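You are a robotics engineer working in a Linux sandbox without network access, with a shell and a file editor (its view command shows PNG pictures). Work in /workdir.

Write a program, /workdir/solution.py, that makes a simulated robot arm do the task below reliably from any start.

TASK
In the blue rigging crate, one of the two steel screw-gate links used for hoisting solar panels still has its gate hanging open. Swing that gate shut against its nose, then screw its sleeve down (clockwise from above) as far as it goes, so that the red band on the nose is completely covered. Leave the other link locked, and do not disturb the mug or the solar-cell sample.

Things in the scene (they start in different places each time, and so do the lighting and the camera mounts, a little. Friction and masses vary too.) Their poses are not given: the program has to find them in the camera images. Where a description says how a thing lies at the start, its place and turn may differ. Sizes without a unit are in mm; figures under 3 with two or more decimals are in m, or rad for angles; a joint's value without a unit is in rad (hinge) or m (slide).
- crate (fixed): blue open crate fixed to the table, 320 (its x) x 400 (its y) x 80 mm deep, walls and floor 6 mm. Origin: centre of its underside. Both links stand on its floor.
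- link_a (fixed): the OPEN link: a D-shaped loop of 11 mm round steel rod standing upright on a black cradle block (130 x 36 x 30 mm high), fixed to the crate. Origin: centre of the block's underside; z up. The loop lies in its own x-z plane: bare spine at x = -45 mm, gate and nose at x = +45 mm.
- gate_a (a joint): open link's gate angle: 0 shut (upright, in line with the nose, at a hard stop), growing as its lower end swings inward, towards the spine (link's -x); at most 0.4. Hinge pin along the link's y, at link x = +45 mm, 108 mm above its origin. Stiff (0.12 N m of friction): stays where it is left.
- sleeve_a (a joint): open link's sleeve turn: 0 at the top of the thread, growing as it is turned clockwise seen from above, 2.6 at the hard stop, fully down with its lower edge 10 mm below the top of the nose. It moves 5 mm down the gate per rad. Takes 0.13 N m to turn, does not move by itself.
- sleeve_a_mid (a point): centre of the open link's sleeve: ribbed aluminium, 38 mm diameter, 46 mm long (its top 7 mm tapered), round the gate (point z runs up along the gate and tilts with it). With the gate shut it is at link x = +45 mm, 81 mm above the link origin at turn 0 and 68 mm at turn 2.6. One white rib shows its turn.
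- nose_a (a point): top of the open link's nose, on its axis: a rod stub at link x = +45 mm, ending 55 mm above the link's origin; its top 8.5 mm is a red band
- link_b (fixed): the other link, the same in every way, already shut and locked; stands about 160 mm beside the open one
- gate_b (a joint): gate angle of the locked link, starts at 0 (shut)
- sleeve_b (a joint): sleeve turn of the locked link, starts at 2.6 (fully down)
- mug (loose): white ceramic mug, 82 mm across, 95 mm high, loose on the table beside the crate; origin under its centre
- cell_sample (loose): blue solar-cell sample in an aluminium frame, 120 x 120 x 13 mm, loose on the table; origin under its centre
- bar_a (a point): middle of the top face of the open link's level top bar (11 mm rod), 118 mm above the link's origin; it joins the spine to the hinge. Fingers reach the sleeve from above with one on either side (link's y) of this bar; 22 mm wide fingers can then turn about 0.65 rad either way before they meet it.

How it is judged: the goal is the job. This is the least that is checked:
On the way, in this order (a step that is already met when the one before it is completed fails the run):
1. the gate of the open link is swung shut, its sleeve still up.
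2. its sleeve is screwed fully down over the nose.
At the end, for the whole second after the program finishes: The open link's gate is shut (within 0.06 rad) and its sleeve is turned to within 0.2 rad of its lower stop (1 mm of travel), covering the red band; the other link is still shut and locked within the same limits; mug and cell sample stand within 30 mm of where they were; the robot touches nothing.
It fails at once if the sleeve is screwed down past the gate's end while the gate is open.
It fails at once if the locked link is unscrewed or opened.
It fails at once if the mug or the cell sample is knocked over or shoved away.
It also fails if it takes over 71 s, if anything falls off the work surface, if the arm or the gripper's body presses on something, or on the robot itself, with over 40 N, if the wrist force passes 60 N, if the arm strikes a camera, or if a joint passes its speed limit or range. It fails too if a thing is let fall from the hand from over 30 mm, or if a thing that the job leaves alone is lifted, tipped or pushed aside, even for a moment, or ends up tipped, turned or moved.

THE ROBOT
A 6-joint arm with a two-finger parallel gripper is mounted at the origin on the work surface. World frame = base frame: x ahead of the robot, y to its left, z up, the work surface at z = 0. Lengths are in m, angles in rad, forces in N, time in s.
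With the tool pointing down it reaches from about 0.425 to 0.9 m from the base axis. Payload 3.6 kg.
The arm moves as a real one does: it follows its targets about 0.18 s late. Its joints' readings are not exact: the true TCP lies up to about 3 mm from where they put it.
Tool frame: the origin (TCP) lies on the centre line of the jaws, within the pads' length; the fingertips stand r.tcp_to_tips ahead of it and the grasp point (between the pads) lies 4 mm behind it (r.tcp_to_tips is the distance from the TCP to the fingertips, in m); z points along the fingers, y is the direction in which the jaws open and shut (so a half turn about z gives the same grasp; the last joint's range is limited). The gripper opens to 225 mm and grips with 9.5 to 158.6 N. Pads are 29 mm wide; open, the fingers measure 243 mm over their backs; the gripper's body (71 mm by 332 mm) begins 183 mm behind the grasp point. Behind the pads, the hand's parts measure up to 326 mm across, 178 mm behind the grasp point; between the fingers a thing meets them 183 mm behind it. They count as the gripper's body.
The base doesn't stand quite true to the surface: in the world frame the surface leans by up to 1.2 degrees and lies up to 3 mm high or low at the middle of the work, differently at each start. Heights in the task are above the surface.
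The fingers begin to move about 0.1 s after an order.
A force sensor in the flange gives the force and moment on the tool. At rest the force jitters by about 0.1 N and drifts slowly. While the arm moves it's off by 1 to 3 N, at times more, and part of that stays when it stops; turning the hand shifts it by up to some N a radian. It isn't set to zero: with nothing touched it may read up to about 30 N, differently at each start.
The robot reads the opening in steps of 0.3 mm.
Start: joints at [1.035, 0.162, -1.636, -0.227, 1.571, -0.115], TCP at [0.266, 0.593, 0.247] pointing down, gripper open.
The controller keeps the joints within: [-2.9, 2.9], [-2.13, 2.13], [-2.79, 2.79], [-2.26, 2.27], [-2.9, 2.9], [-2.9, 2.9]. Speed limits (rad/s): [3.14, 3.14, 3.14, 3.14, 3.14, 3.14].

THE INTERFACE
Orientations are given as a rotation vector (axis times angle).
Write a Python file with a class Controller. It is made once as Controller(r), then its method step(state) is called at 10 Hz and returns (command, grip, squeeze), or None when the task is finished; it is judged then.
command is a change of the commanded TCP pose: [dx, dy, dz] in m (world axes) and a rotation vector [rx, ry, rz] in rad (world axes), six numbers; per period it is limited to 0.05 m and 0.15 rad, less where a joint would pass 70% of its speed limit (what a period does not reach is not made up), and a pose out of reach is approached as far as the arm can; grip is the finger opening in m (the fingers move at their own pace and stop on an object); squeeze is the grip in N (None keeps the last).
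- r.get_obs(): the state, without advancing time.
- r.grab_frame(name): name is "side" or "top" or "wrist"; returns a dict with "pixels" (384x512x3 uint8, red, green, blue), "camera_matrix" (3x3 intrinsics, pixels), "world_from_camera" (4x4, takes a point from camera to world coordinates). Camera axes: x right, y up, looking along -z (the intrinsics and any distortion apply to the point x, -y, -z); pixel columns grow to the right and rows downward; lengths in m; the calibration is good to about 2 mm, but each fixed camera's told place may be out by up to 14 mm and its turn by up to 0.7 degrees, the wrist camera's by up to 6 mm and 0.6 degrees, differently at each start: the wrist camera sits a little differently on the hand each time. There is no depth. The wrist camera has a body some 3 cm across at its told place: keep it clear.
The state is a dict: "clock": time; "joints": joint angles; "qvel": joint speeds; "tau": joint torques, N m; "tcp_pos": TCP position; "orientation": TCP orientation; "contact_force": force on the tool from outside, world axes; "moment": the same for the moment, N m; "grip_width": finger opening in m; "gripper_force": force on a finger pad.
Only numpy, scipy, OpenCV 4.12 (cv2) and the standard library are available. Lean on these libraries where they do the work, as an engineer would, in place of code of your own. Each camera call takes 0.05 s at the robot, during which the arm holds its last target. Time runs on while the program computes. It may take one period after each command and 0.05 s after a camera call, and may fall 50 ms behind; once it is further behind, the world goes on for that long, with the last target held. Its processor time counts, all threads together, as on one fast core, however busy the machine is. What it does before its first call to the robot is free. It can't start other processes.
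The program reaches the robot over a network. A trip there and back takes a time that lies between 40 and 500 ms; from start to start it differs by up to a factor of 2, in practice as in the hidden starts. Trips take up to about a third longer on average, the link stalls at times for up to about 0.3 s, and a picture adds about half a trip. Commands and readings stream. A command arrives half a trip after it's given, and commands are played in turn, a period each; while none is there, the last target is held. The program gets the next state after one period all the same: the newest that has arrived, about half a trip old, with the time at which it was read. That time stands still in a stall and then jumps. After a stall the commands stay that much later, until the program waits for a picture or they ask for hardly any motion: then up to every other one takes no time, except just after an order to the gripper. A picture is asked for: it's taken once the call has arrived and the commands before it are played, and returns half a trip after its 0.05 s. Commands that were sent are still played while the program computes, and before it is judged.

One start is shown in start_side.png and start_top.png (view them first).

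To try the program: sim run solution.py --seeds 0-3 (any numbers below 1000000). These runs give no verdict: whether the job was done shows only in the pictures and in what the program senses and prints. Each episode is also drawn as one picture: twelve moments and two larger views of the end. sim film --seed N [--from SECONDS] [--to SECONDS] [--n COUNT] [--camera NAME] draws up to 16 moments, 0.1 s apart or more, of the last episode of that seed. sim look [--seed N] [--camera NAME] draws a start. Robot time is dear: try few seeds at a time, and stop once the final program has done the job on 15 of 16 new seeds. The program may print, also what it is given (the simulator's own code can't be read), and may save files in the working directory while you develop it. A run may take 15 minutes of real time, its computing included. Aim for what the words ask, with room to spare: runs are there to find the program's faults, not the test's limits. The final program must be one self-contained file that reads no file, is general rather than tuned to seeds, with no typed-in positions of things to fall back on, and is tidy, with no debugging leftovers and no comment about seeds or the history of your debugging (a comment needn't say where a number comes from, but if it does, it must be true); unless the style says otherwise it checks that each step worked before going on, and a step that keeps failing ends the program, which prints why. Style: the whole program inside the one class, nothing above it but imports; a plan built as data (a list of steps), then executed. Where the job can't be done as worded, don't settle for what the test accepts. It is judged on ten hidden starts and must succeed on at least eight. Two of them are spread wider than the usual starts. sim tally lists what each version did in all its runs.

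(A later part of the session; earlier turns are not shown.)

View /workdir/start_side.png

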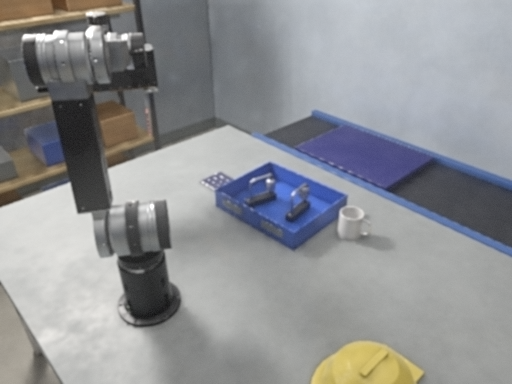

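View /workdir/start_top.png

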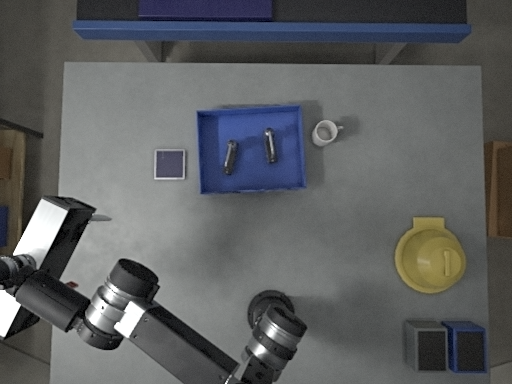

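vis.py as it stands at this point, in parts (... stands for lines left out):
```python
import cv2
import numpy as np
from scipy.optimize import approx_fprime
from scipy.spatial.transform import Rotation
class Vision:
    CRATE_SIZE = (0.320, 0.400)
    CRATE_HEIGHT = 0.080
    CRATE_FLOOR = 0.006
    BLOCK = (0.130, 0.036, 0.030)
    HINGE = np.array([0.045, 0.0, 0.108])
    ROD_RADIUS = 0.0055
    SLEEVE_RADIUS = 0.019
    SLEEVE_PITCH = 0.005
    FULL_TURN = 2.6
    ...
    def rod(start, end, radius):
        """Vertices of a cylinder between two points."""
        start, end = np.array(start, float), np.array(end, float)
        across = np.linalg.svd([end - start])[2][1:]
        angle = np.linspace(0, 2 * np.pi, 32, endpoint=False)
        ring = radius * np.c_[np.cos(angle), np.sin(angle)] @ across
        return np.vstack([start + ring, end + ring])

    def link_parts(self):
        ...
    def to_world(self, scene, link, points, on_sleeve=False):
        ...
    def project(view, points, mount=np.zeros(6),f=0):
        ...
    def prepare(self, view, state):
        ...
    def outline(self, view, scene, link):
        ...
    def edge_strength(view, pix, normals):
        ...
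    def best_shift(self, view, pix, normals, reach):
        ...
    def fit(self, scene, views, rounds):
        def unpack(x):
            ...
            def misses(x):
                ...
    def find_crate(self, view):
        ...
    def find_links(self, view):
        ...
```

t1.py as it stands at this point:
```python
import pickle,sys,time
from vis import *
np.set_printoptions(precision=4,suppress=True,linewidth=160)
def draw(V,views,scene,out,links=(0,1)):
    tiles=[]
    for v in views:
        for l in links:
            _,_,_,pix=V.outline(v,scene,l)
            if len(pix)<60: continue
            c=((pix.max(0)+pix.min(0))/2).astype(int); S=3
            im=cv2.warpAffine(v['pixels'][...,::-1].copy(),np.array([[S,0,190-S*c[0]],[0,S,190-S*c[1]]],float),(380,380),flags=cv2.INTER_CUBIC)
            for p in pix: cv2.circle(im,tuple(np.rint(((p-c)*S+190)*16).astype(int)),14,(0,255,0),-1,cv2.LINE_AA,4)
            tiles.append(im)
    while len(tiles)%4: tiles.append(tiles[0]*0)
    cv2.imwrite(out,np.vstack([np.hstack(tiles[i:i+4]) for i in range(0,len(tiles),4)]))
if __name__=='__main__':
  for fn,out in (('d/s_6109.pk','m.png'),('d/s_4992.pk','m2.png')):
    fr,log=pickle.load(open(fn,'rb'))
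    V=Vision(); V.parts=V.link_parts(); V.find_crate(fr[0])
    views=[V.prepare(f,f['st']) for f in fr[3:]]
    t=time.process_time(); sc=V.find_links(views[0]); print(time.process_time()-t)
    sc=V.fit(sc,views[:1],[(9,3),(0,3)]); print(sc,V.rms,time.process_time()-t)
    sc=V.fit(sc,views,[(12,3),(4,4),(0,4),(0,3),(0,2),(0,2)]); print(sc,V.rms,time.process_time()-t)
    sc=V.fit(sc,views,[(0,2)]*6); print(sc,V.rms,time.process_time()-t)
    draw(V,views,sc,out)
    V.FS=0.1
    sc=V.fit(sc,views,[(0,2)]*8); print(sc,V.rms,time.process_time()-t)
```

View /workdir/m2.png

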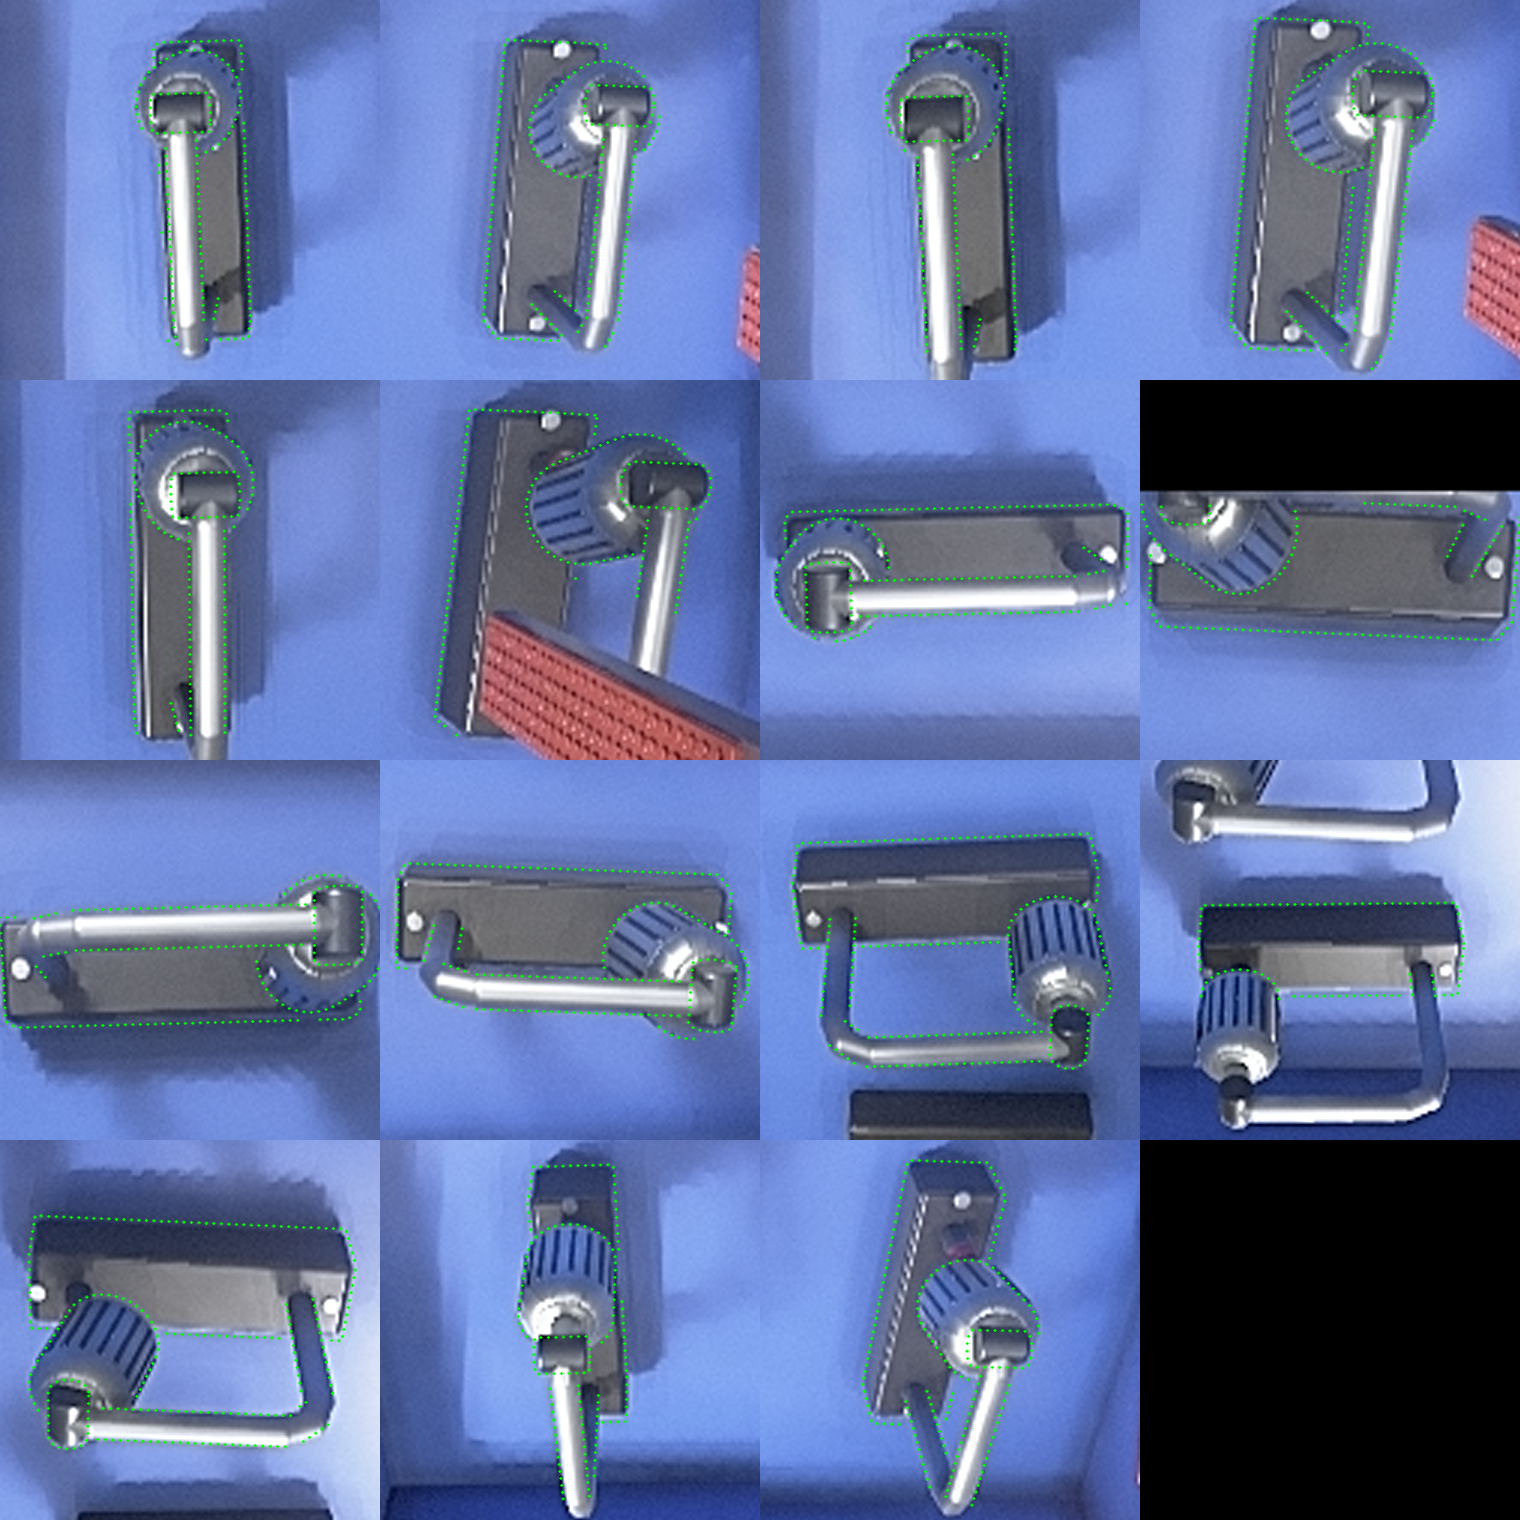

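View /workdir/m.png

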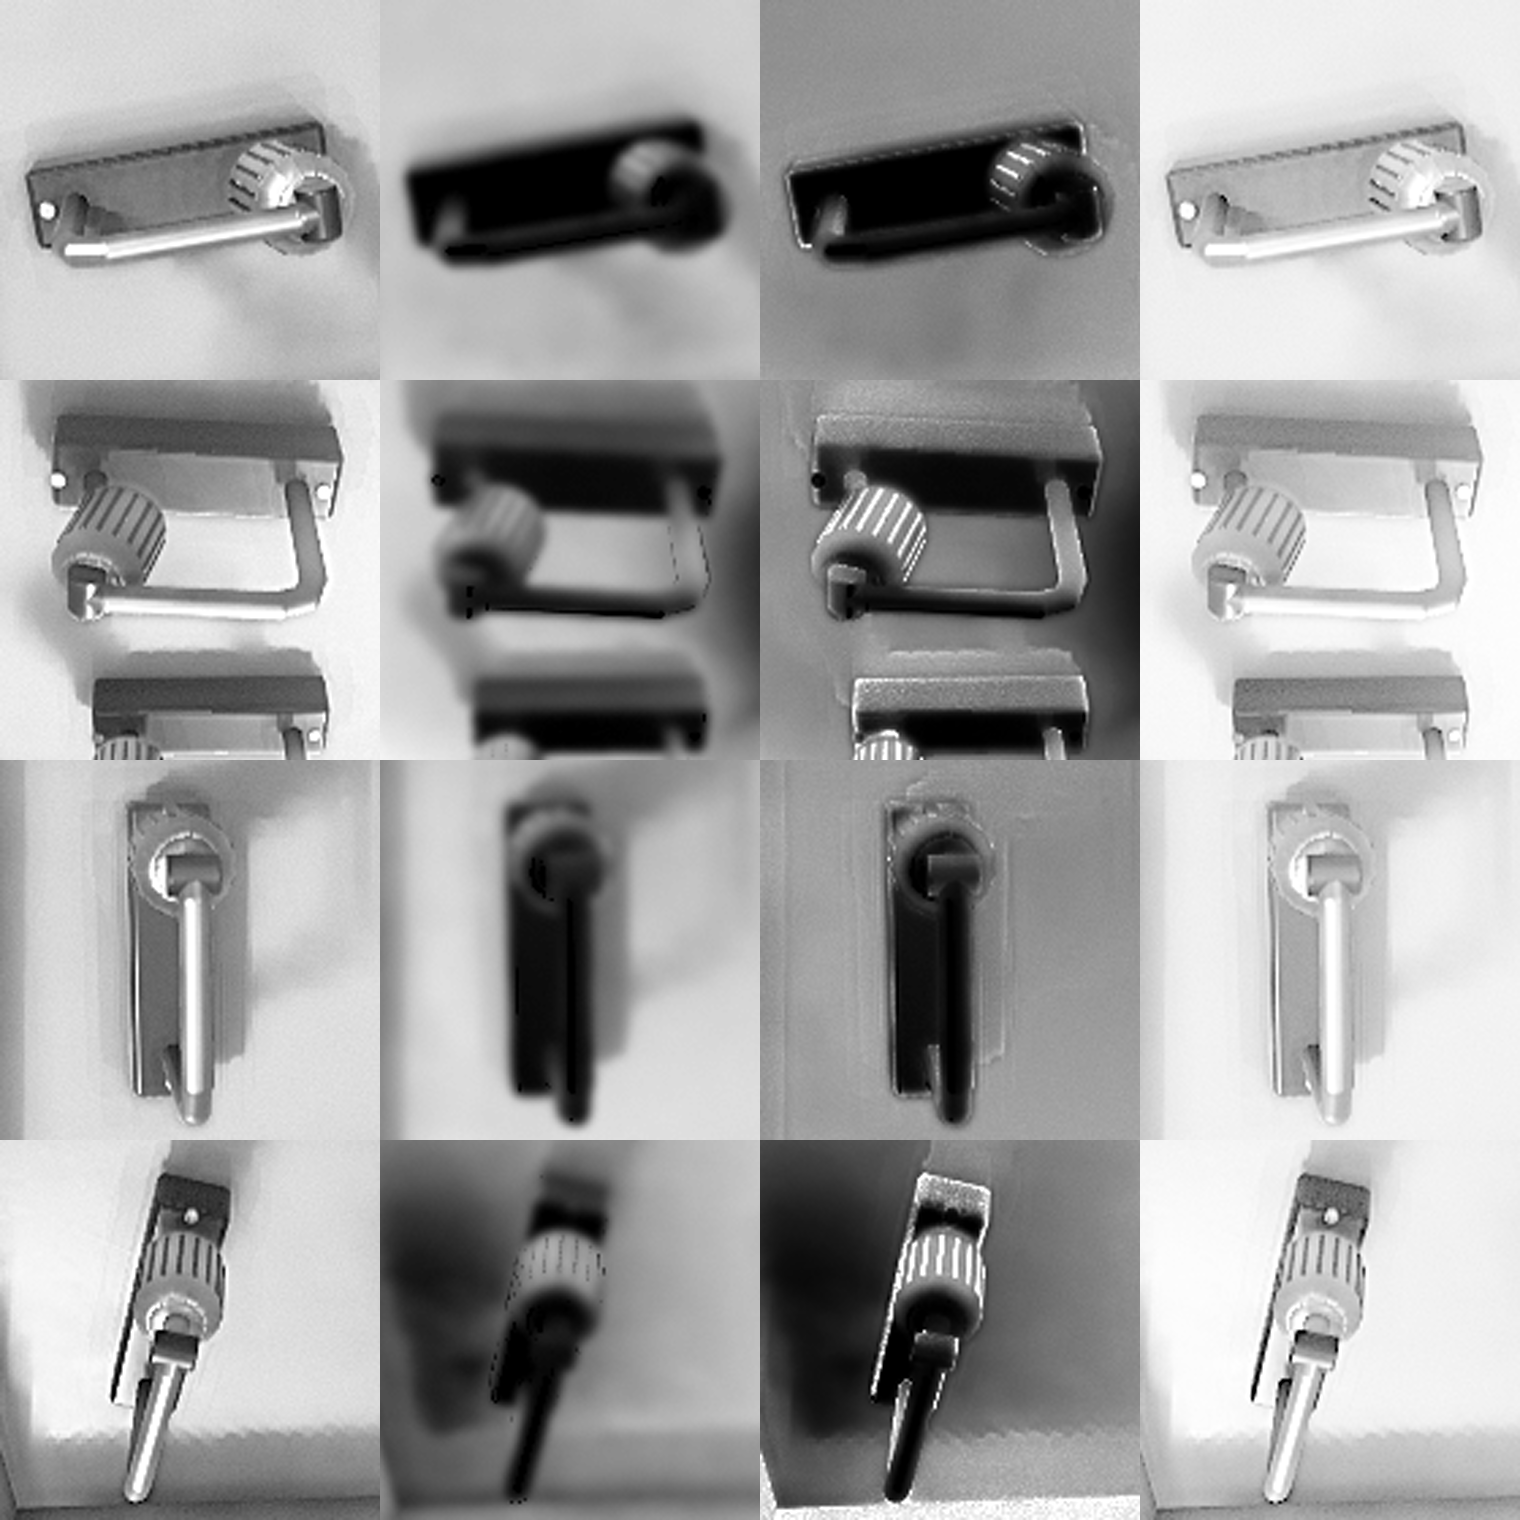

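```bash
cd /workdir; cat > vis.py <<'E'
import cv2
import numpy as np
from itertools import product
from scipy.optimize import approx_fprime
from scipy.spatial.transform import Rotation


class Vision:
    CRATE_SIZE = (0.320, 0.400)
    CRATE_HEIGHT = 0.080
    CRATE_FLOOR = 0.006
    BLOCK = np.array([0.130, 0.036, 0.030])
    HINGE = np.array([0.045, 0.0, 0.108])
    ROD_RADIUS = 0.0055
    SLEEVE_RADIUS = 0.019
    SLEEVE_PITCH = 0.005
    FULL_TURN = 2.6
    KN=(0.007,0.010)
    CH=0.0025
    KC=0.6

    @staticmethod
    def rod(start, end, radius):
        """Vertices of a cylinder between two points."""
        start, end = np.array(start, float), np.array(end, float)
        across = np.linalg.svd([end - start])[2][1:]
        angle = np.linspace(0, 2 * np.pi, 32, endpoint=False)
        ring = radius * np.c_[np.cos(angle), np.sin(angle)] @ across
        return np.vstack([start + ring, end + ring])

    def link_parts(self):
        """Convex parts of a link as vertices in its own frame, the highest part first."""
        rod, r = self.rod, self.ROD_RADIUS
        chamfered = self.BLOCK / 2 - self.CH * (1 - np.eye(3))
        return {
            "knuckle": rod((0.045, -self.KN[1], 0.108), (0.045, self.KN[1], 0.108), self.KN[0]),
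            "bar": rod((-0.033, 0, 0.1125), (0.045, 0, 0.1125), r),
            "bend": rod((-0.045, 0, 0.1005), (-0.033, 0, 0.1125), r),
            "sleeve": np.vstack([rod((0.045, 0, 0.058), (0.045, 0, 0.097), self.SLEEVE_RADIUS),
                                 rod((0.045, 0, 0.097), (0.045, 0, 0.104), 0.012)]),
            "spine": rod((-0.045, 0, 0.030), (-0.045, 0, 0.1005), r),
            "block": np.vstack([chamfered * s for s in product((-1, 1), repeat=3)]) + (0, 0, self.BLOCK[2] / 2),
        }

    @staticmethod
    def matrix(*rotvec):
        return cv2.Rodrigues(np.array(rotvec, float))[0]

    def to_world(self, scene, link, points, on_sleeve=False):
        """World positions of points given in a link's frame with its gate shut and its sleeve up."""
        x, y, yaw, gate, turn = scene["links"][link]
        lift, lean_x, lean_y = scene["floor"]
        swung = (points - self.HINGE - (0, 0, self.SLEEVE_PITCH * turn)) @ self.matrix(0, gate, 0).T + self.HINGE
        points = np.where(np.reshape(on_sleeve, (-1, 1)), swung, points)
        level = points @ self.matrix(0, 0, yaw).T + (x, y, 0) - self.crate
        return level @ self.matrix(lean_x, lean_y, 0).T + self.crate + (0, 0, self.CRATE_FLOOR + lift)

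    def project(self, view, points, mount=np.zeros(6)):
        """Pixels of world points; mount is the camera's shift and turn away from its told pose."""
        pose, k = view["world_from_camera"], view["camera_matrix"]
        local = ((points - pose[:3, 3]) @ pose[:3, :3] - mount[:3]) @ self.matrix(*mount[3:])
        return local[:, :2] / local[:, 2:] * (-k[0, 0], k[1, 1]) + k[:2, 2]

    def prepare(self, view, state):
        red, _, blue = cv2.split(cv2.GaussianBlur(view["pixels"].astype(np.float32), (0, 0), 0.7))
        view["blueness"] = blue + self.KC * (blue - red)
        view["gradient"] = np.dstack([cv2.Sobel(view["blueness"], -1, *d, scale=1 / 8) for d in ((1, 0), (0, 1))])
        view["hand"] = hand = np.zeros(blue.shape, np.uint8)
        tool = Rotation.from_rotvec(state["orientation"])
        for side in (-1, 1):
            finger = np.array(list(product((-0.022, 0.022), (-0.008, 0.02), (-0.15, 0.016))))
            finger[:, 1] = side * (finger[:, 1] + state["grip_width"] / 2)
            pixels = self.project(view, tool.apply(finger) + state["tcp_pos"])
            cv2.fillConvexPoly(hand, cv2.convexHull(pixels.astype(np.int32)), 1)
        body_edge = self.project(view, tool.apply([(0.044, 0, -0.187)]) + state["tcp_pos"])
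        hand[int(body_edge[0, 1]):] = 1
        return view

    def outline(self, view, scene, link):
        """Visible silhouette of a link: model points, outward image normals, sleeve flags and pixels."""
        hidden = view["hand"].copy()
        found = [];names=[]
        for name, vertices in self.parts.items():
            pixels = self.project(view, self.to_world(scene, link, vertices, name == "sleeve"), scene["mount"])
            hull = cv2.convexHull(pixels.astype(np.float32), returnPoints=False)[:, 0]
            following = np.roll(hull, -1)
            sides = pixels[following] - pixels[hull]
            lengths = np.hypot(*sides.T)
            ends = np.cumsum(lengths)
            stations = np.arange(1, ends[-1], 3.0)
            i = np.searchsorted(ends, stations)
            share = ((ends[i] - stations) / lengths[i])[:, None]
            points = vertices[hull[i]] * share + vertices[following[i]] * (1 - share)
            normals = sides[i, ::-1] * (1, -1) / lengths[i, None]
            at = pixels[following[i]] - share * sides[i]
            seen = cv2.remap(hidden, at[None].astype(np.float32), None, cv2.INTER_NEAREST, borderValue=1)[0] == 0
            if name in ("bar", "bend", "spine"):
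                seen &= lengths[i] > 4
            found.append((points[seen], normals[seen], np.full(seen.sum(), name == "sleeve"), at[seen]));names+=[name]*seen.sum()
            shape = [np.rint(pixels[hull]).astype(np.int32)]
            cv2.fillPoly(hidden, shape, 1)
            cv2.polylines(hidden, shape, True, 1, 3)
        self.names=np.array(names)
        return [np.concatenate(column) for column in zip(*found)]

    @staticmethod
    def edge_strength(view, pixels, normals, on_sleeve):
        """Outward rise in blueness; the sleeve mirrors the floor, so there either sign counts."""
        gradient = cv2.remap(view["gradient"], pixels.astype(np.float32), None, cv2.INTER_CUBIC)
        rise = (gradient @ normals[:, :, None].astype(np.float32))[..., 0]
        return np.where(on_sleeve[:, None], np.abs(rise), np.maximum(rise, 0))

    def best_shift(self, view, outline, reach):
        """Image shift that lays an outline on the strongest edges, and its score from 0 to 1."""
        _, normals, on_sleeve, pixels = outline
        shifts = np.array(list(product(np.arange(-reach, reach + 0.1, 1.5), repeat=2)))
        score = np.tanh(self.edge_strength(view, pixels[:, None] + shifts, normals, on_sleeve) / 20).mean(0)
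        return shifts[score.argmax()], score.max()

    def match(self, view, scene, link, shift_reach, edge_reach):
        outline = points, normals, on_sleeve, pixels = self.outline(view, scene, link)
        if len(points) < 50:
            return None
        if shift_reach:
            pixels = pixels + self.best_shift(view, outline, shift_reach)[0]
        steps = np.linspace(-edge_reach, edge_reach, 25)
        strength = self.edge_strength(view, pixels[:, None] + steps[:, None] * normals[:, None], normals, on_sleeve)
        merit = strength * np.exp(-(steps / edge_reach) ** 2)
        merit[:, 1:-1] *= (strength[:, 1:-1] >= strength[:, :-2]) & (strength[:, 1:-1] > strength[:, 2:])
        merit[:, [0, -1]] = 0
        edges = pixels + steps[merit.argmax(1), None] * normals
        self.dbg.append((self.names,steps[merit.argmax(1)],merit.max(1)))
        return view, link, points, on_sleeve, normals * np.tanh(merit.max(1) / 15)[:, None], edges

    def fit(self, scene, views, rounds, links=(0,1)):
        def unpack(x):
            return {"mount": x[:6], "floor": x[6:9], "links": x[9:].reshape(2, 5)}

        def misses(x):
            trial = unpack(x)
            return np.concatenate([
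                ((self.project(view, self.to_world(trial, link, points, on_sleeve), trial["mount"]) - edges) * normals).sum(1)
                for view, link, points, on_sleeve, normals, edges in matches])

        stiffness = (3 / np.r_[[0.004] * 3, [0.007] * 3, 0.004, 0.012, 0.012, [0.05, 0.05, 0.5, 0.5, 4] * 2]) ** 2
        for reaches in rounds:
            self.dbg=[]
            matches = list(filter(None, (self.match(view, scene, link, *reaches) for view in views for link in links)))
            now = np.r_[scene["mount"], scene["floor"], scene["links"].ravel()]
            to_prior = np.r_[-now[:9], np.zeros(10)]
            miss, slope = misses(now), approx_fprime(now, misses, 1e-6)
            change = np.zeros_like(now)
            for _ in range(5):
                weighted = slope.T / (1 + ((miss + slope @ change) / (reaches[1] / 2)) ** 2)
                change = np.linalg.solve(weighted @ slope + np.diag(stiffness), stiffness * to_prior - weighted @ miss)
            scene = unpack(now + change)
        self.rms=np.median(np.abs(miss+slope@change))
        return scene

    def find_crate(self, view):
        blue = cv2.inRange(cv2.cvtColor(view["pixels"], cv2.COLOR_RGB2HSV), (100, 90, 30), (125, 255, 255))
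        pose, k = view["world_from_camera"], view["camera_matrix"]
        candidates = []
        for contour in cv2.findContours(blue, cv2.RETR_EXTERNAL, cv2.CHAIN_APPROX_SIMPLE)[0]:
            rays = np.c_[(contour[:, 0] - k[:2, 2]) / (k[0, 0], -k[1, 1]), -np.ones(len(contour))] @ pose[:3, :3].T
            rim = pose[:2, 3] + rays[:, :2] * (self.CRATE_HEIGHT - pose[2, 3]) / rays[:, 2:]
            centre, size, angle = cv2.minAreaRect(rim.astype(np.float32))
            yaw = np.radians(angle) + (np.pi / 2 if size[0] > size[1] else 0)
            candidates.append((np.abs(np.sort(size) - self.CRATE_SIZE).sum(), centre, yaw))
        misfit, centre, yaw = min(candidates)
        self.crate = np.array([*centre, 0.0])
        self.crate_yaw = (yaw + np.pi / 2) % np.pi - np.pi / 2
        return misfit

    def find_links(self, view):
        cell = 0.003
        grid = np.dstack(np.mgrid[-0.16:0.16:cell, -0.2:0.2:cell])
        block_tops = np.c_[grid.reshape(-1, 2), np.full(grid[..., 0].size, self.CRATE_FLOOR + self.BLOCK[2])]
        world = block_tops @ self.matrix(0, 0, self.crate_yaw).T + self.crate
        pixels = self.project(view, world).reshape(grid.shape).astype(np.float32)
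        red, _, blue = cv2.split(view["pixels"].astype(np.float32))
        plan = cv2.remap(1.5 * blue - red, pixels, None, cv2.INTER_LINEAR)
        covered = cv2.remap(view["hand"], pixels, None, cv2.INTER_NEAREST, borderValue=1) > 0
        plan[covered] = np.median(plan[~covered])
        u, v = np.mgrid[-28:29, -28:29] * cell
        angles = np.radians(np.arange(-90, 90, 5))
        contrast = []
        for angle in angles:
            along, across = np.abs(u * np.cos(angle) + v * np.sin(angle)), v * np.cos(angle) - u * np.sin(angle)
            block = (along < self.BLOCK[0] / 2) & (np.abs(across) < self.BLOCK[1] / 2)
            around = (along < 0.078) & (np.abs(across) < 0.04) & ~block
            contrast.append(np.minimum(*[cv2.filter2D(plan, -1, side / side.sum() - block / block.sum())
                                         for side in (around & (across > 0), around & (across < 0))]))
        contrast = np.array(contrast) * (np.abs(grid) < (0.11, 0.15)).all(2)
        scene = {"mount": np.zeros(6), "floor": np.zeros(3), "links": np.zeros((2, 5))}
        for link in (0, 1):
            a, i, j = np.unravel_index(contrast.argmax(), contrast.shape)
            sc=contrast.max()
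            contrast[:, np.linalg.norm(grid - grid[i, j], axis=2) < 0.1] = 0
            x, y, _ = world.reshape(*plan.shape, 3)[i, j]
            trials = []
            for turn in product((0, 180), range(-9, 10, 3)):
                scene["links"][link] = x, y, self.crate_yaw + angles[a] + np.radians(sum(turn)), 0.15, 1.3
                trials.append((self.best_shift(view, self.outline(view, scene, link), 9)[1], tuple(scene["links"][link])))
            scene["links"][link] = max(trials)[1]
            print('  cand',round(sc,1),np.round([max(trials[:7])[0],max(trials[7:])[0]],3),scene["links"][link])
        return scene
E
python3 - <<'E'
s=open('t1.py').read()
a=s.index("    sc=V.fit(sc,views,[(0,2)]*6)")
s=s[:a]+'''    sc=V.fit(sc,views,[(0,2)]*6); print(sc,V.rms,time.process_time()-t)
    n,d,m=map(np.concatenate,zip(*V.dbg))
    for k in V.parts: q=(n==k)&(m>8); print(k,q.sum(),(n==k).sum(),d[q].mean().round(2),d[q].std().round(2))
    draw(V,views,sc,out)
'''
open('t1.py','w').write(s)
E
OMP_NUM_THREADS=1 python3 t1.py
```

View /workdir/m.png

```text
  cand 103.2 [0.492 0.385] [ 0.6518 -0.0094 -0.8204  0.15    1.3   ]
  cand 85.2 [0.624 0.437] [ 0.5583 -0.142  -0.384   0.15    1.3   ]
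1.213347409
{'mount': array([ 0.    , -0.0003,  0.0017,  0.0014,  0.003 ,  0.0006]), 'floor': array([-0.0017, -0.005 ,  0.0095]), 'links': array([[ 0.6548, -0.0081, -0.8378,  0.0343,  2.7363],
       [ 0.5604, -0.142 , -0.3906,  0.1912,  1.6141]])} 0.42076767947014393 1.2918833930000002
{'mount': array([-0.0009,  0.0013,  0.0015,  0.003 , -0.0014, -0.0127]), 'floor': array([0.0003, 0.0113, 0.0038]), 'links': array([[ 0.656 , -0.0109, -0.8411,  0.0021,  2.2133],
       [ 0.5617, -0.1411, -0.3999,  0.1919,  0.2226]])} 0.2731006968947288 2.945375865
{'mount': array([-0.0009,  0.0013,  0.0014,  0.0032, -0.0011, -0.0127]), 'floor': array([0.0002, 0.0126, 0.0035]), 'links': array([[ 0.656 , -0.0108, -0.8414,  0.0012,  2.2085],
       [ 0.5618, -0.1409, -0.4009,  0.1914,  0.2128]])} 0.3009636884795893 4.54468445
knuckle 294 334 -0.14 0.75
bar 270 583 0.21 0.51
bend 37 54 0.24 0.74
sleeve 433 490 -0.19 0.65
spine 72 118 -0.15 0.32
block 652 769 -0.39 0.57
  cand 86.7 [0.465 0.363] [0.458  0.0797 0.4876 0.15   1.3   ]
  cand 65.6 [0.544 0.41 ] [ 0.5399 -0.0609  0.4003  0.15    1.3   ]
1.0689247880000003
{'mount': array([ 0.    , -0.0001,  0.0006,  0.0022, -0.0001, -0.    ]), 'floor': array([-0.0006, -0.0029,  0.0063]), 'links': array([[ 0.4564,  0.0874,  0.4742,  0.1046,  3.0191],
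       [ 0.539 , -0.0563,  0.398 ,  0.226 ,  0.5459]])} 0.25184517880652413 1.1475636409999996
{'mount': array([ 0.0047,  0.0008,  0.0034,  0.0014,  0.0015, -0.0106]), 'floor': array([-0.0001, -0.001 ,  0.0183]), 'links': array([[ 0.4589,  0.0838,  0.454 ,  0.0035,  2.3579],
       [ 0.5398, -0.0608,  0.3855,  0.2864,  0.0316]])} 0.31770780035713225 2.8803279479999997
{'mount': array([ 0.0048,  0.0008,  0.0035,  0.0013,  0.0018, -0.0105]), 'floor': array([-0.    , -0.0005,  0.0184]), 'links': array([[ 0.4588,  0.0839,  0.4545,  0.0032,  2.3585],
       [ 0.5398, -0.0609,  0.3855,  0.2858,  0.018 ]])} 0.32027070573633604 4.177585865999999
knuckle 266 313 -0.07 0.83
bar 284 559 0.32 0.65
bend 29 49 0.02 0.74
sleeve 411 495 -0.18 0.7
spine 80 142 -0.05 0.43
block 778 835 -0.39 0.54
```

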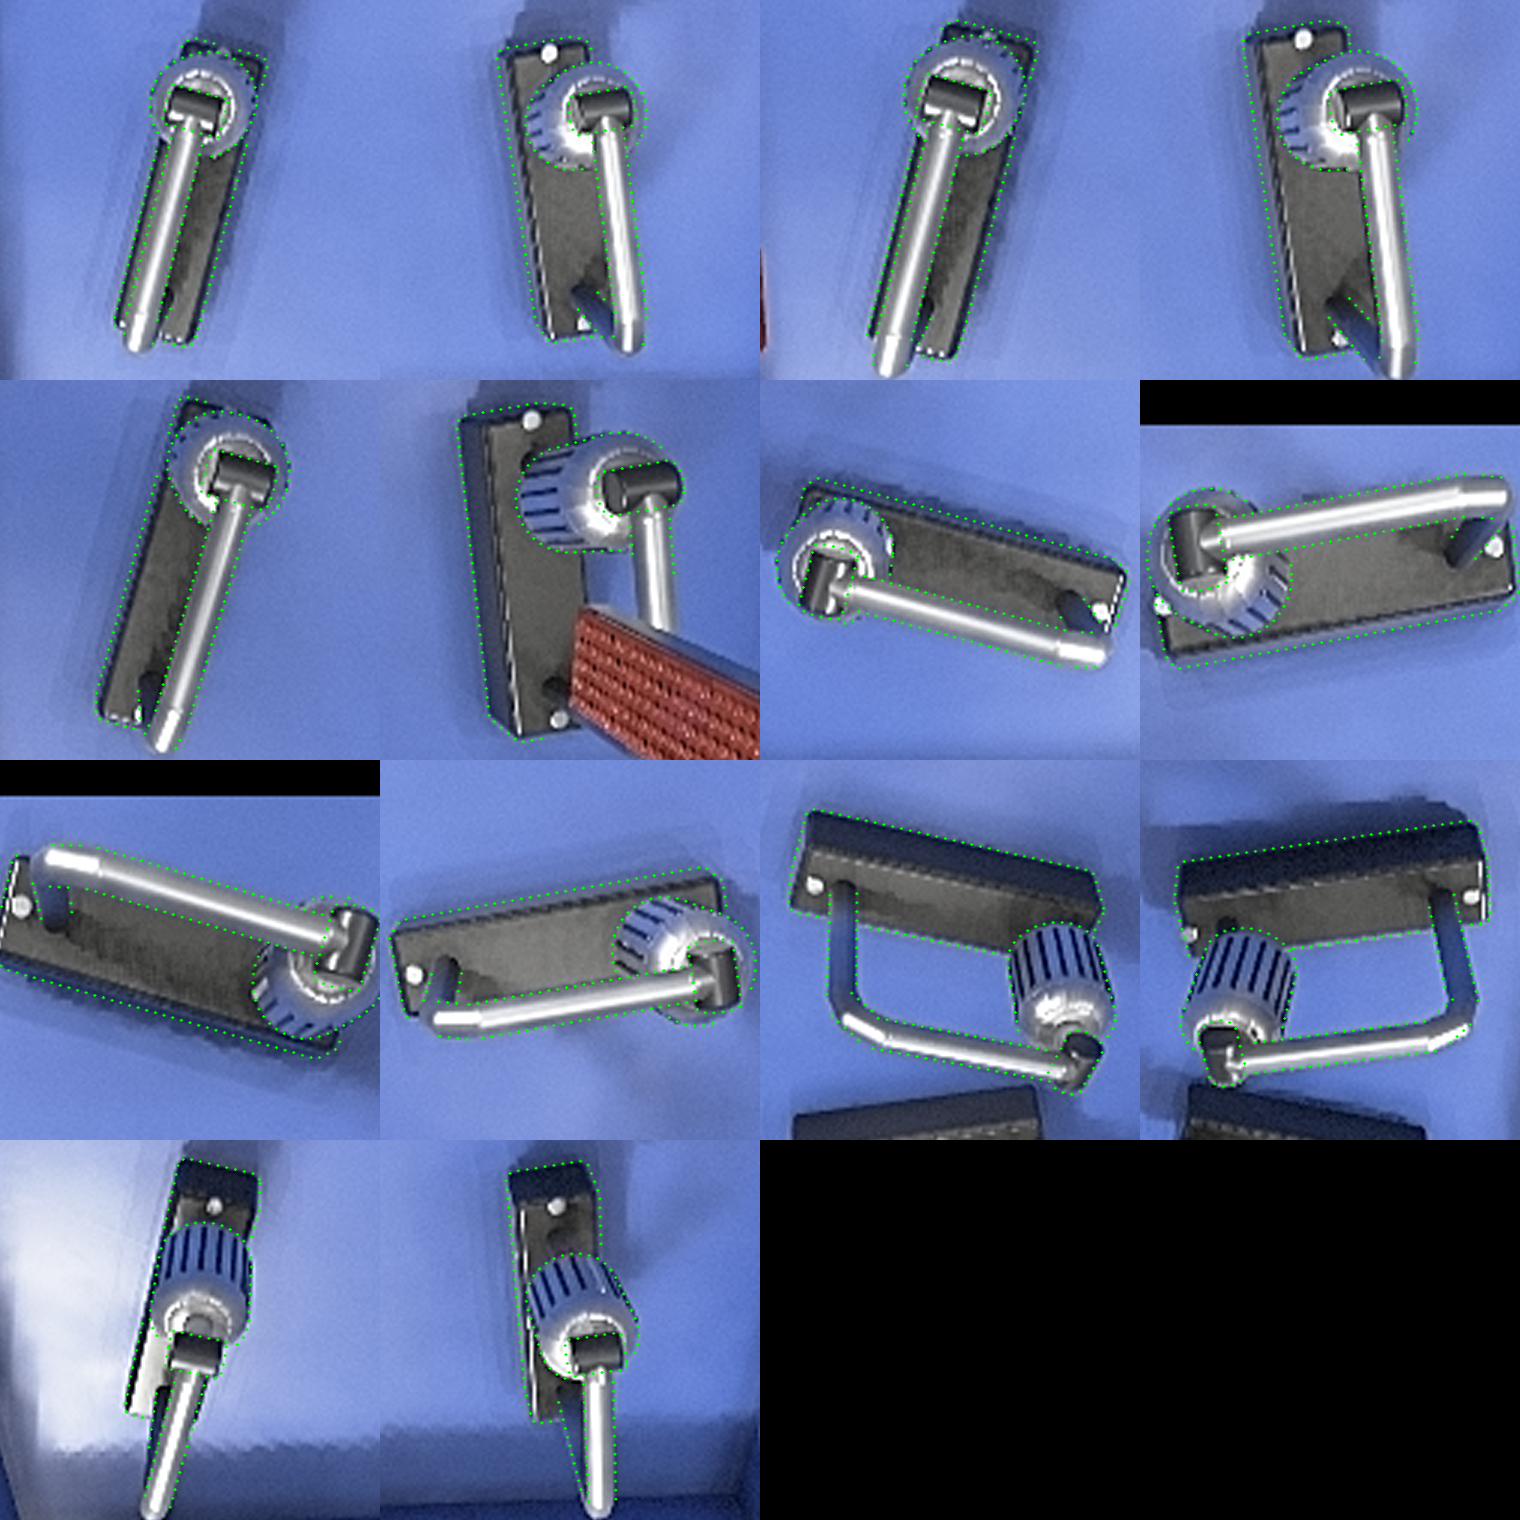

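```bash
cd /workdir; python3 -c "
import pickle,numpy as np
from scipy.spatial.transform import Rotation as R
np.set_printoptions(precision=2,suppress=True,linewidth=170)
fr,log=pickle.load(open('d/s_6109.pk','rb'))
for s in log[30:100]:
    print('%.2f'%s['clock'],s['tcp_pos']*1000,'%.3f'%abs(s['qvel']).max(),'%.3f'%s['joints'][5],s['contact_force'],s['moment'])
"; python3 -c "import matplotlib"
```

```text
3.36 [583.97 -29.84 221.95] 0.244 0.266 [ 13.14   1.97 -22.54] [-0.08 -0.3  -0.08]
3.46 [593.07 -44.77 221.77] 0.213 0.281 [ 13.48   3.27 -21.46] [-0.08 -0.34 -0.08]
3.56 [600.11 -56.81 221.23] 0.168 0.294 [ 14.05   1.18 -22.62] [-0.11 -0.33 -0.09]
3.66 [605.26 -65.88 220.81] 0.119 0.304 [ 12.7    2.1  -22.74] [-0.13 -0.31 -0.08]
3.76 [608.59 -71.66 220.59] 0.069 0.311 [ 13.53   2.32 -21.71] [-0.1  -0.31 -0.05]
3.86 [610.25 -74.45 220.56] 0.029 0.314 [ 13.06   2.6  -21.95] [-0.04 -0.29 -0.08]
3.96 [610.9  -75.47 220.59] 0.010 0.315 [ 12.66   3.19 -21.98] [-0.01 -0.25 -0.06]
4.06 [611.15 -75.77 220.61] 0.004 0.316 [ 12.58   3.38 -21.75] [ 0.   -0.24 -0.04]
4.16 [611.23 -75.89 220.65] 0.002 0.316 [ 12.51   3.03 -21.93] [ 0.04 -0.24 -0.05]
4.38 [611.27 -76.   220.63] 0.003 0.316 [ 12.35   3.41 -21.67] [ 0.02 -0.21 -0.05]
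4.48 [613.96 -76.69 220.51] 0.249 0.316 [ 13.41   3.45 -17.71] [-0.01 -0.36 -0.06]
4.58 [615.86 -77.14 210.18] 0.471 0.316 [ 13.57   2.64 -19.64] [-0.01 -0.26 -0.05]
4.68 [615.21 -77.02 192.77] 0.443 0.316 [ 12.39   0.88 -22.53] [-0.01 -0.24 -0.05]
4.78 [614.43 -76.82 180.69] 0.221 0.316 [ 12.65   2.34 -23.96] [ 0.01 -0.24 -0.04]
4.88 [613.58 -76.59 175.38] 0.083 0.316 [ 13.08   2.51 -22.26] [ 0.02 -0.25 -0.05]
4.98 [612.8  -76.38 173.12] 0.033 0.316 [ 13.18   2.97 -21.99] [ 0.01 -0.22 -0.04]
5.08 [612.16 -76.23 172.  ] 0.018 0.316 [ 12.92   2.81 -22.02] [ 0.01 -0.24 -0.07]
5.31 [611.47 -76.04 170.98] 0.005 0.316 [ 12.47   2.78 -21.92] [ 0.01 -0.18 -0.05]
5.41 [611.18 -75.25 169.  ] 0.112 0.321 [ 11.6   -0.35 -20.72] [-0.49 -0.18 -0.07]
5.51 [616.87 -65.13 167.11] 0.281 0.341 [  9.69  -1.19 -22.81] [-0.34  0.05 -0.08]
5.61 [631.   -47.08 169.05] 0.357 0.373 [ 13.45   3.2  -20.53] [-0.02 -0.35 -0.04]
5.71 [642.48 -28.55 169.08] 0.272 0.404 [ 14.84   3.19 -21.03] [ 0.26 -0.45 -0.06]
5.81 [649.22 -16.66 169.29] 0.131 0.423 [ 14.46   4.76 -21.76] [ 0.27 -0.4  -0.05]
5.91 [652.05 -11.76 169.77] 0.053 0.430 [ 13.48   3.16 -21.8 ] [ 0.1  -0.31 -0.06]
6.01 [653.06 -10.02 170.15] 0.021 0.433 [ 12.86   3.28 -21.76] [ 0.04 -0.27 -0.07]
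6.11 [653.44  -9.45 170.4 ] 0.010 0.434 [ 12.75   2.87 -22.03] [ 0.02 -0.26 -0.06]
6.33 [653.6   -9.04 170.55] 0.002 0.434 [ 12.78   2.67 -22.24] [ 0.01 -0.26 -0.05]
6.43 [653.58  -8.96 170.52] 0.047 0.436 [ 12.53   2.65 -22.22] [ 0.02 -0.24 -0.04]
6.53 [653.58  -8.93 170.54] 0.152 0.446 [ 12.23   2.18 -21.94] [-0.02 -0.25 -0.02]
6.63 [653.56  -8.88 170.47] 0.276 0.468 [ 12.38   2.49 -22.03] [-0.   -0.24 -0.04]
6.73 [653.57  -8.85 170.49] 0.399 0.502 [ 12.39   1.86 -21.9 ] [-0.01 -0.22 -0.04]
6.83 [653.6   -8.83 170.52] 0.513 0.548 [ 12.55   1.46 -21.81] [-0.03 -0.24 -0.03]
6.93 [653.57  -8.83 170.47] 0.617 0.605 [ 12.06   1.55 -21.34] [ 0.   -0.2  -0.02]
7.03 [653.6   -8.8  170.53] 0.706 0.671 [ 12.42  -0.   -21.85] [-0.02 -0.2  -0.03]
7.13 [653.55  -8.8  170.46] 0.783 0.747 [ 10.94   0.78 -21.08] [-0.01 -0.18 -0.02]
7.23 [653.6   -8.77 170.52] 0.850 0.829 [ 11.11   1.02 -22.35] [-0.02 -0.15 -0.02]
7.33 [653.61  -8.75 170.52] 0.902 0.917 [ 10.98  -0.99 -22.23] [-0.02 -0.13 -0.03]
7.43 [653.6   -8.74 170.51] 0.937 1.009 [  9.85  -0.44 -22.07] [-0.03 -0.14 -0.01]
7.53 [653.6   -8.73 170.5 ] 0.959 1.104 [  9.72  -0.87 -22.21] [-0.01 -0.1  -0.02]
7.63 [653.64  -8.74 170.54] 0.971 1.201 [  8.44  -1.84 -22.42] [ 0.02 -0.09 -0.02]
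7.73 [653.61  -8.7  170.5 ] 0.966 1.298 [  7.69  -1.28 -21.9 ] [ 0.02 -0.06 -0.02]
7.83 [653.63  -8.71 170.53] 0.949 1.395 [  7.51  -1.93 -21.85] [ 0.03 -0.04 -0.02]
7.93 [653.59  -8.72 170.49] 0.919 1.488 [  6.52  -1.15 -21.47] [ 0.03 -0.02 -0.01]
8.03 [653.61  -8.71 170.5 ] 0.873 1.578 [  5.86  -3.23 -22.49] [ 0.06 -0.02  0.  ]
8.13 [653.61  -8.67 170.51] 0.815 1.662 [  4.87  -3.14 -22.23] [ 0.07  0.02 -0.01]
8.23 [653.59  -8.71 170.5 ] 0.741 1.741 [  4.44  -2.72 -21.31] [ 0.06  0.01 -0.01]
8.33 [653.58  -8.69 170.47] 0.658 1.811 [  4.22  -4.1  -21.4 ] [ 0.1   0.03 -0.02]
8.43 [653.6   -8.71 170.51] 0.559 1.872 [  2.93  -3.27 -21.99] [ 0.12  0.04 -0.03]
8.53 [653.62  -8.69 170.54] 0.445 1.922 [  3.24  -2.02 -22.47] [0.13 0.04 0.  ]
8.63 [653.57  -8.7  170.48] 0.320 1.960 [  3.05  -3.39 -22.79] [ 0.12  0.04 -0.01]
8.73 [653.61  -8.73 170.5 ] 0.181 1.985 [  3.25  -2.31 -21.73] [ 0.13  0.04 -0.  ]
8.83 [653.56  -8.66 170.45] 0.075 1.997 [  2.55  -2.32 -22.3 ] [ 0.13  0.04 -0.01]
8.93 [653.6   -8.69 170.52] 0.026 2.002 [  2.21  -2.33 -22.07] [0.15 0.03 0.  ]
9.03 [653.61  -8.54 170.49] 0.014 2.003 [  2.52  -2.45 -21.59] [0.15 0.06 0.  ]
9.13 [653.61  -8.41 170.47] 0.003 2.004 [  2.42  -2.5  -22.1 ] [ 0.12  0.05 -0.  ]
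9.37 [653.64  -8.36 170.51] 0.002 2.004 [  2.63  -2.59 -22.2 ] [ 0.12  0.05 -0.  ]
9.47 [653.62  -8.41 170.48] 0.002 2.004 [  2.48  -2.58 -22.05] [ 0.13  0.04 -0.  ]
9.57 [653.63  -8.4  170.5 ] 0.012 2.004 [  2.48  -2.48 -21.95] [ 0.12  0.03 -0.02]
9.67 [653.64  -8.4  170.51] 0.182 1.991 [  2.54  -3.04 -21.66] [ 0.12  0.05 -0.01]
9.77 [653.65  -8.43 170.51] 0.247 1.969 [  2.61  -2.37 -21.94] [ 0.13  0.04 -0.03]
9.87 [653.6   -9.04 170.48] 0.315 1.941 [  2.83  -2.14 -22.2 ] [0.17 0.04 0.  ]
9.97 [653.55 -10.65 170.45] 0.376 1.907 [  3.73  -2.19 -20.86] [ 0.09 -0.23 -0.02]
10.07 [652.19 -12.31 169.57] 0.443 1.865 [  4.08  -1.46 -22.69] [ 0.13  0.   -0.  ]
10.17 [650.7  -14.22 169.3 ] 0.507 1.818 [  3.89  -1.08 -22.26] [ 0.13  0.01 -0.01]
10.27 [649.02 -16.36 169.1 ] 0.569 1.764 [  3.95  -2.32 -22.49] [ 0.1  -0.02 -0.02]
10.37 [647.11 -18.73 168.87] 0.626 1.704 [  5.29  -2.97 -22.57] [ 0.1  -0.02  0.  ]
10.47 [645.05 -21.3  168.61] 0.679 1.638 [  6.5   -1.43 -22.09] [ 0.1  -0.04 -0.01]
10.57 [642.84 -24.1  168.34] 0.730 1.567 [  6.29  -2.71 -21.76] [ 0.08 -0.06  0.02]
10.67 [640.81 -27.13 168.25] 0.777 1.492 [  7.71  -2.79 -20.68] [ 0.06 -0.09 -0.01]
10.77 [638.94 -30.36 168.37] 0.819 1.412 [  6.35  -2.6  -21.36] [ 0.05 -0.08  0.01]
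Traceback (most recent call last):
  File "<string>", line 1, in <module>
    import matplotlib
ModuleNotFoundError: No module named 'matplotlib'
```

```bash
cd /workdir; cat > ctl.py <<'E'

class Controller(Vision):
    def __init__(self, r):
        self.r = r
        self.parts = self.link_parts()
        self.views = []
        self.rest = []
        self.grip, self.squeeze = 0.225, 12.0
        self.log=[]; self.tag=''
        self.program = self.run()

    def step(self, state):
        self.state = state
        return next(self.program, None)

    def command(self, shift=np.zeros(3), turn=np.zeros(3)):
        self.position = self.position + shift
        self.attitude = Rotation.from_rotvec(turn) * self.attitude
        self.log.append((self.tag,self.state,self.position,self.attitude.as_rotvec(),self.grip))
        yield np.r_[shift, turn], self.grip, self.squeeze

    def move(self, position, attitude, speed=0.4, spin=1.1):
        shift, turn = position - self.position, (attitude * self.attitude.inv()).as_rotvec()
        periods = int(np.ceil(10 * max(np.linalg.norm(shift) / speed, np.linalg.norm(turn) / spin))) + 3
        ramp = np.minimum(np.arange(1, periods + 1), 4)
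        pace = np.minimum(ramp, ramp[::-1])
        for share in pace / pace.sum():
            yield from self.command(shift * share, turn * share)

    def settle(self):
        for _ in range(20):
            yield from self.command()
            if np.abs(self.state["qvel"]).max() < 0.012 and np.linalg.norm(self.state["tcp_pos"]-self.position)<0.003 and (Rotation.from_rotvec(self.state['orientation'])*self.attitude.inv()).magnitude()<0.01:
                return

    def wait(self,n):
        for _ in range(n): yield from self.command()

    def look(self):
        yield from self.settle()
        self.views.append(self.prepare(self.r.grab_frame("wrist"), self.state))
        self.views[-1]['st']=self.state

    def down(self,yaw): return Rotation.from_euler('xz',[np.pi,yaw])

    def oblique(self,centre,yaw,side):
        radial=centre*(1,1,0)/np.linalg.norm(centre[:2])
        tilt=Rotation.from_rotvec(radial*side*0.55)
        att=tilt*self.down(yaw)
        return centre+att.apply((-0.01,0.015,-0.19)),att

    def pose(self,x,z,twist):
        p=self.to_world(self.scene,self.link,np.array([[x,0,z+self.r.tcp_to_tips]]))[0]
        return p,Rotation.from_rotvec([*self.scene['floor'][1:],0])*self.down(self.yaw+twist)

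    def run(self):
        np.set_printoptions(precision=4,suppress=True,linewidth=160)
        self.position=self.state['tcp_pos'].copy(); self.attitude=Rotation.from_rotvec(self.state['orientation'])
        self.top=self.r.grab_frame('top'); print(self.find_crate(self.top),self.crate,self.crate_yaw)
        yield from self.move(self.crate+(0,0,.21),self.down(self.crate_yaw))
        yield from self.look()
        sc=self.find_links(self.views[0]); sc=self.fit(sc,self.views,[(9,3),(0,3)])
        c=np.r_[sc['links'][:,:2].mean(0),0.06]
        for side in (1,-1):
            yield from self.move(*self.oblique(c,self.crate_yaw,side)); yield from self.look()
        self.scene=self.fit(sc,self.views,[(12,3),(4.5,4),(0,4),(0,3),(0,2)]); print(self.state['clock'],self.scene)
        self.link=self.scene['links'][:,4].argmin()
        yaw=self.scene['links'][self.link,2]; self.yaw=(yaw+np.pi/2)%np.pi-np.pi/2
        for tw in (0.9,-0.9):
            yield from self.move(*self.pose(.045,.15,tw)); yield from self.look()
        self.scene=self.fit(self.scene,self.views,[(6,3),(0,3),(0,2),(0,2)]); print(self.state['clock'],self.scene)
        g=self.scene['links'][self.link,3]
        x0=.045-.045*np.sin(g)
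        self.grip=0.065; self.tag='approach'
        yield from self.move(*self.pose(x0,.15,0))
        for i in range(30):
            if self.state['grip_width']<0.08: break
            yield from self.command()
        self.tag='descend'
        yield from self.move(*self.pose(x0,.052,0),speed=0.1); yield from self.look()
        print('cmd-meas',self.position-self.state['tcp_pos'])
        self.tag='grip'; self.grip=0.02
        yield from self.wait(12)
        self.tag='drag'
        yield from self.move(*self.pose(.045+.005*np.sin(g)+.005,.052,0),speed=0.01); yield from self.wait(6)
        self.tag='open'; self.grip=0.055
        yield from self.wait(6)
        yield from self.move(*self.pose(.045,.052,0)); yield from self.look()
        print(self.fit(self.scene,self.views[-1:],[(0,4)]*3,links=[self.link]))
        self.tag='wind'
        yield from self.move(*self.pose(.045,.052,0.4)); yield from self.settle()
        self.tag='grip'; self.grip=0.02; self.squeeze=20
        yield from self.wait(10)
        self.tag='probe'
        for d in ([1,0,0],[-1,0,0],[0,1,0],[0,-2,0],[0,1,0]):
            yield from self.command(self.matrix(0,0,yaw)@d*0.001); yield from self.wait(7)
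        self.tag='turn'
        yield from self.move(*self.pose(.045,.050,0),spin=0.4); yield from self.settle()
        self.tag='open'; self.grip=0.055
        yield from self.wait(6)
        yield from self.look()
        import pickle
        pickle.dump(dict(top=self.top,views=[{k:v[k] for k in ('pixels','camera_matrix','world_from_camera','st')} for v in self.views],log=self.log,scene=self.scene,link=self.link),open('d/r_%04d.pk'%(self.crate[0]*1e4),'wb'))
E
sed -i 's/chamfered = self.BLOCK \/ 2 - self.CH/chamfered = self.BLOCK \/ 2 - 0.0004 - self.CH/' vis.py
cat vis.py ctl.py > p2.py; sim run p2.py --seeds 2
cat > pl.py <<'E'
import pickle,sys,numpy as np
from scipy.spatial.transform import Rotation as R
np.set_printoptions(precision=1,suppress=True,linewidth=170,floatmode='fixed',sign=' ')
D=pickle.load(open(sys.argv[1],'rb')); x,y,yaw,_,_=D['scene']['links'][D['link']]
Z=R.from_euler('z',-yaw); o=np.array([x,y,0.006+D['scene']['floor'][0]])
F0=None;last=''
for tag,s,p,a,g in D['log']:
    if not float(sys.argv[2])<=s['clock']<=float(sys.argv[3]): continue
    if F0 is None or (tag=='grip' and last!='grip'): F0=s['contact_force'];M0=s['moment']
    last=tag
    tw=lambda a:(Z*R.from_rotvec(a)).as_euler('xyz')[2]
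    print('%5.2f %-8s'%(s['clock'],tag),'c',Z.apply(p-o)*1e3,'%5.2f'%tw(a),'m',Z.apply(s['tcp_pos']-o)*1e3,'%5.2f'%tw(s['orientation']),'F',Z.apply(s['contact_force']-F0),'Mz %5.2f'%(s['moment']-M0)[2],'w %.1f gf %.1f'%(s['grip_width']*1e3,s['gripper_force']))
E
ls d
```

```text
seed 2: ran (30.32 s, 0.41 s of it while the program computed)
  peaks (forces smoothed over 0.04 s; joint_speed as a share of its limit): {'wrist_N': 24.58, 'joint_speed': 0.54}
  printed:
    0.002390323877334566 [ 0.5823 -0.1355  0.    ] -0.660696177986706
      cand 86.4 [0.484 0.392] [ 0.6137 -0.0788 -0.8701  0.15    1.3   ]
      cand 69.3 [0.591 0.473] [ 0.5038 -0.1909 -0.9399  0.15    1.3   ]
    6.6167 {'mount': array([-0.0009, -0.0009,  0.0026,  0.0006,  0.0001,  0.0014]), 'floor': array([-0.0031,  0.0076, -0.0002]), 'links': array([[ 0.6157, -0.0701, -0.857 , -0.0027,  2.1719],
           [ 0.506 , -0.1885, -0.9153,  0.2615, -0.1578]])}
    11.2417 {'mount': array([-0.0008,  0.0028,  0.0023,  0.0005,  0.0032, -0.0016]), 'floor': array([-0.0028,  0.0078, -0.0005]), 'links': array([[ 0.6194, -0.0715, -0.8627,  0.0023,  2.136 ],
           [ 0.5097, -0.1891, -0.9144,  0.2664,  0.1223]])}
    cmd-meas [-0.0003 -0.0002 -0.0009]
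    {'mount': array([ 0.    , -0.0003,  0.0016,  0.0018, -0.0012, -0.0002]), 'floor': array([-0.0017,  0.0084,  0.0007]), 'links': array([[ 0.6194, -0.0715, -0.8627,  0.0023,  2.136 ],
           [ 0.5061, -0.189 , -0.9184,  0.2257,  1.5298]])}
seed 2 drawn, picture: /workdir/pics/film_4_2.png
1 run
r_5823.pk
s_4992.pk
s_6109.pk
```

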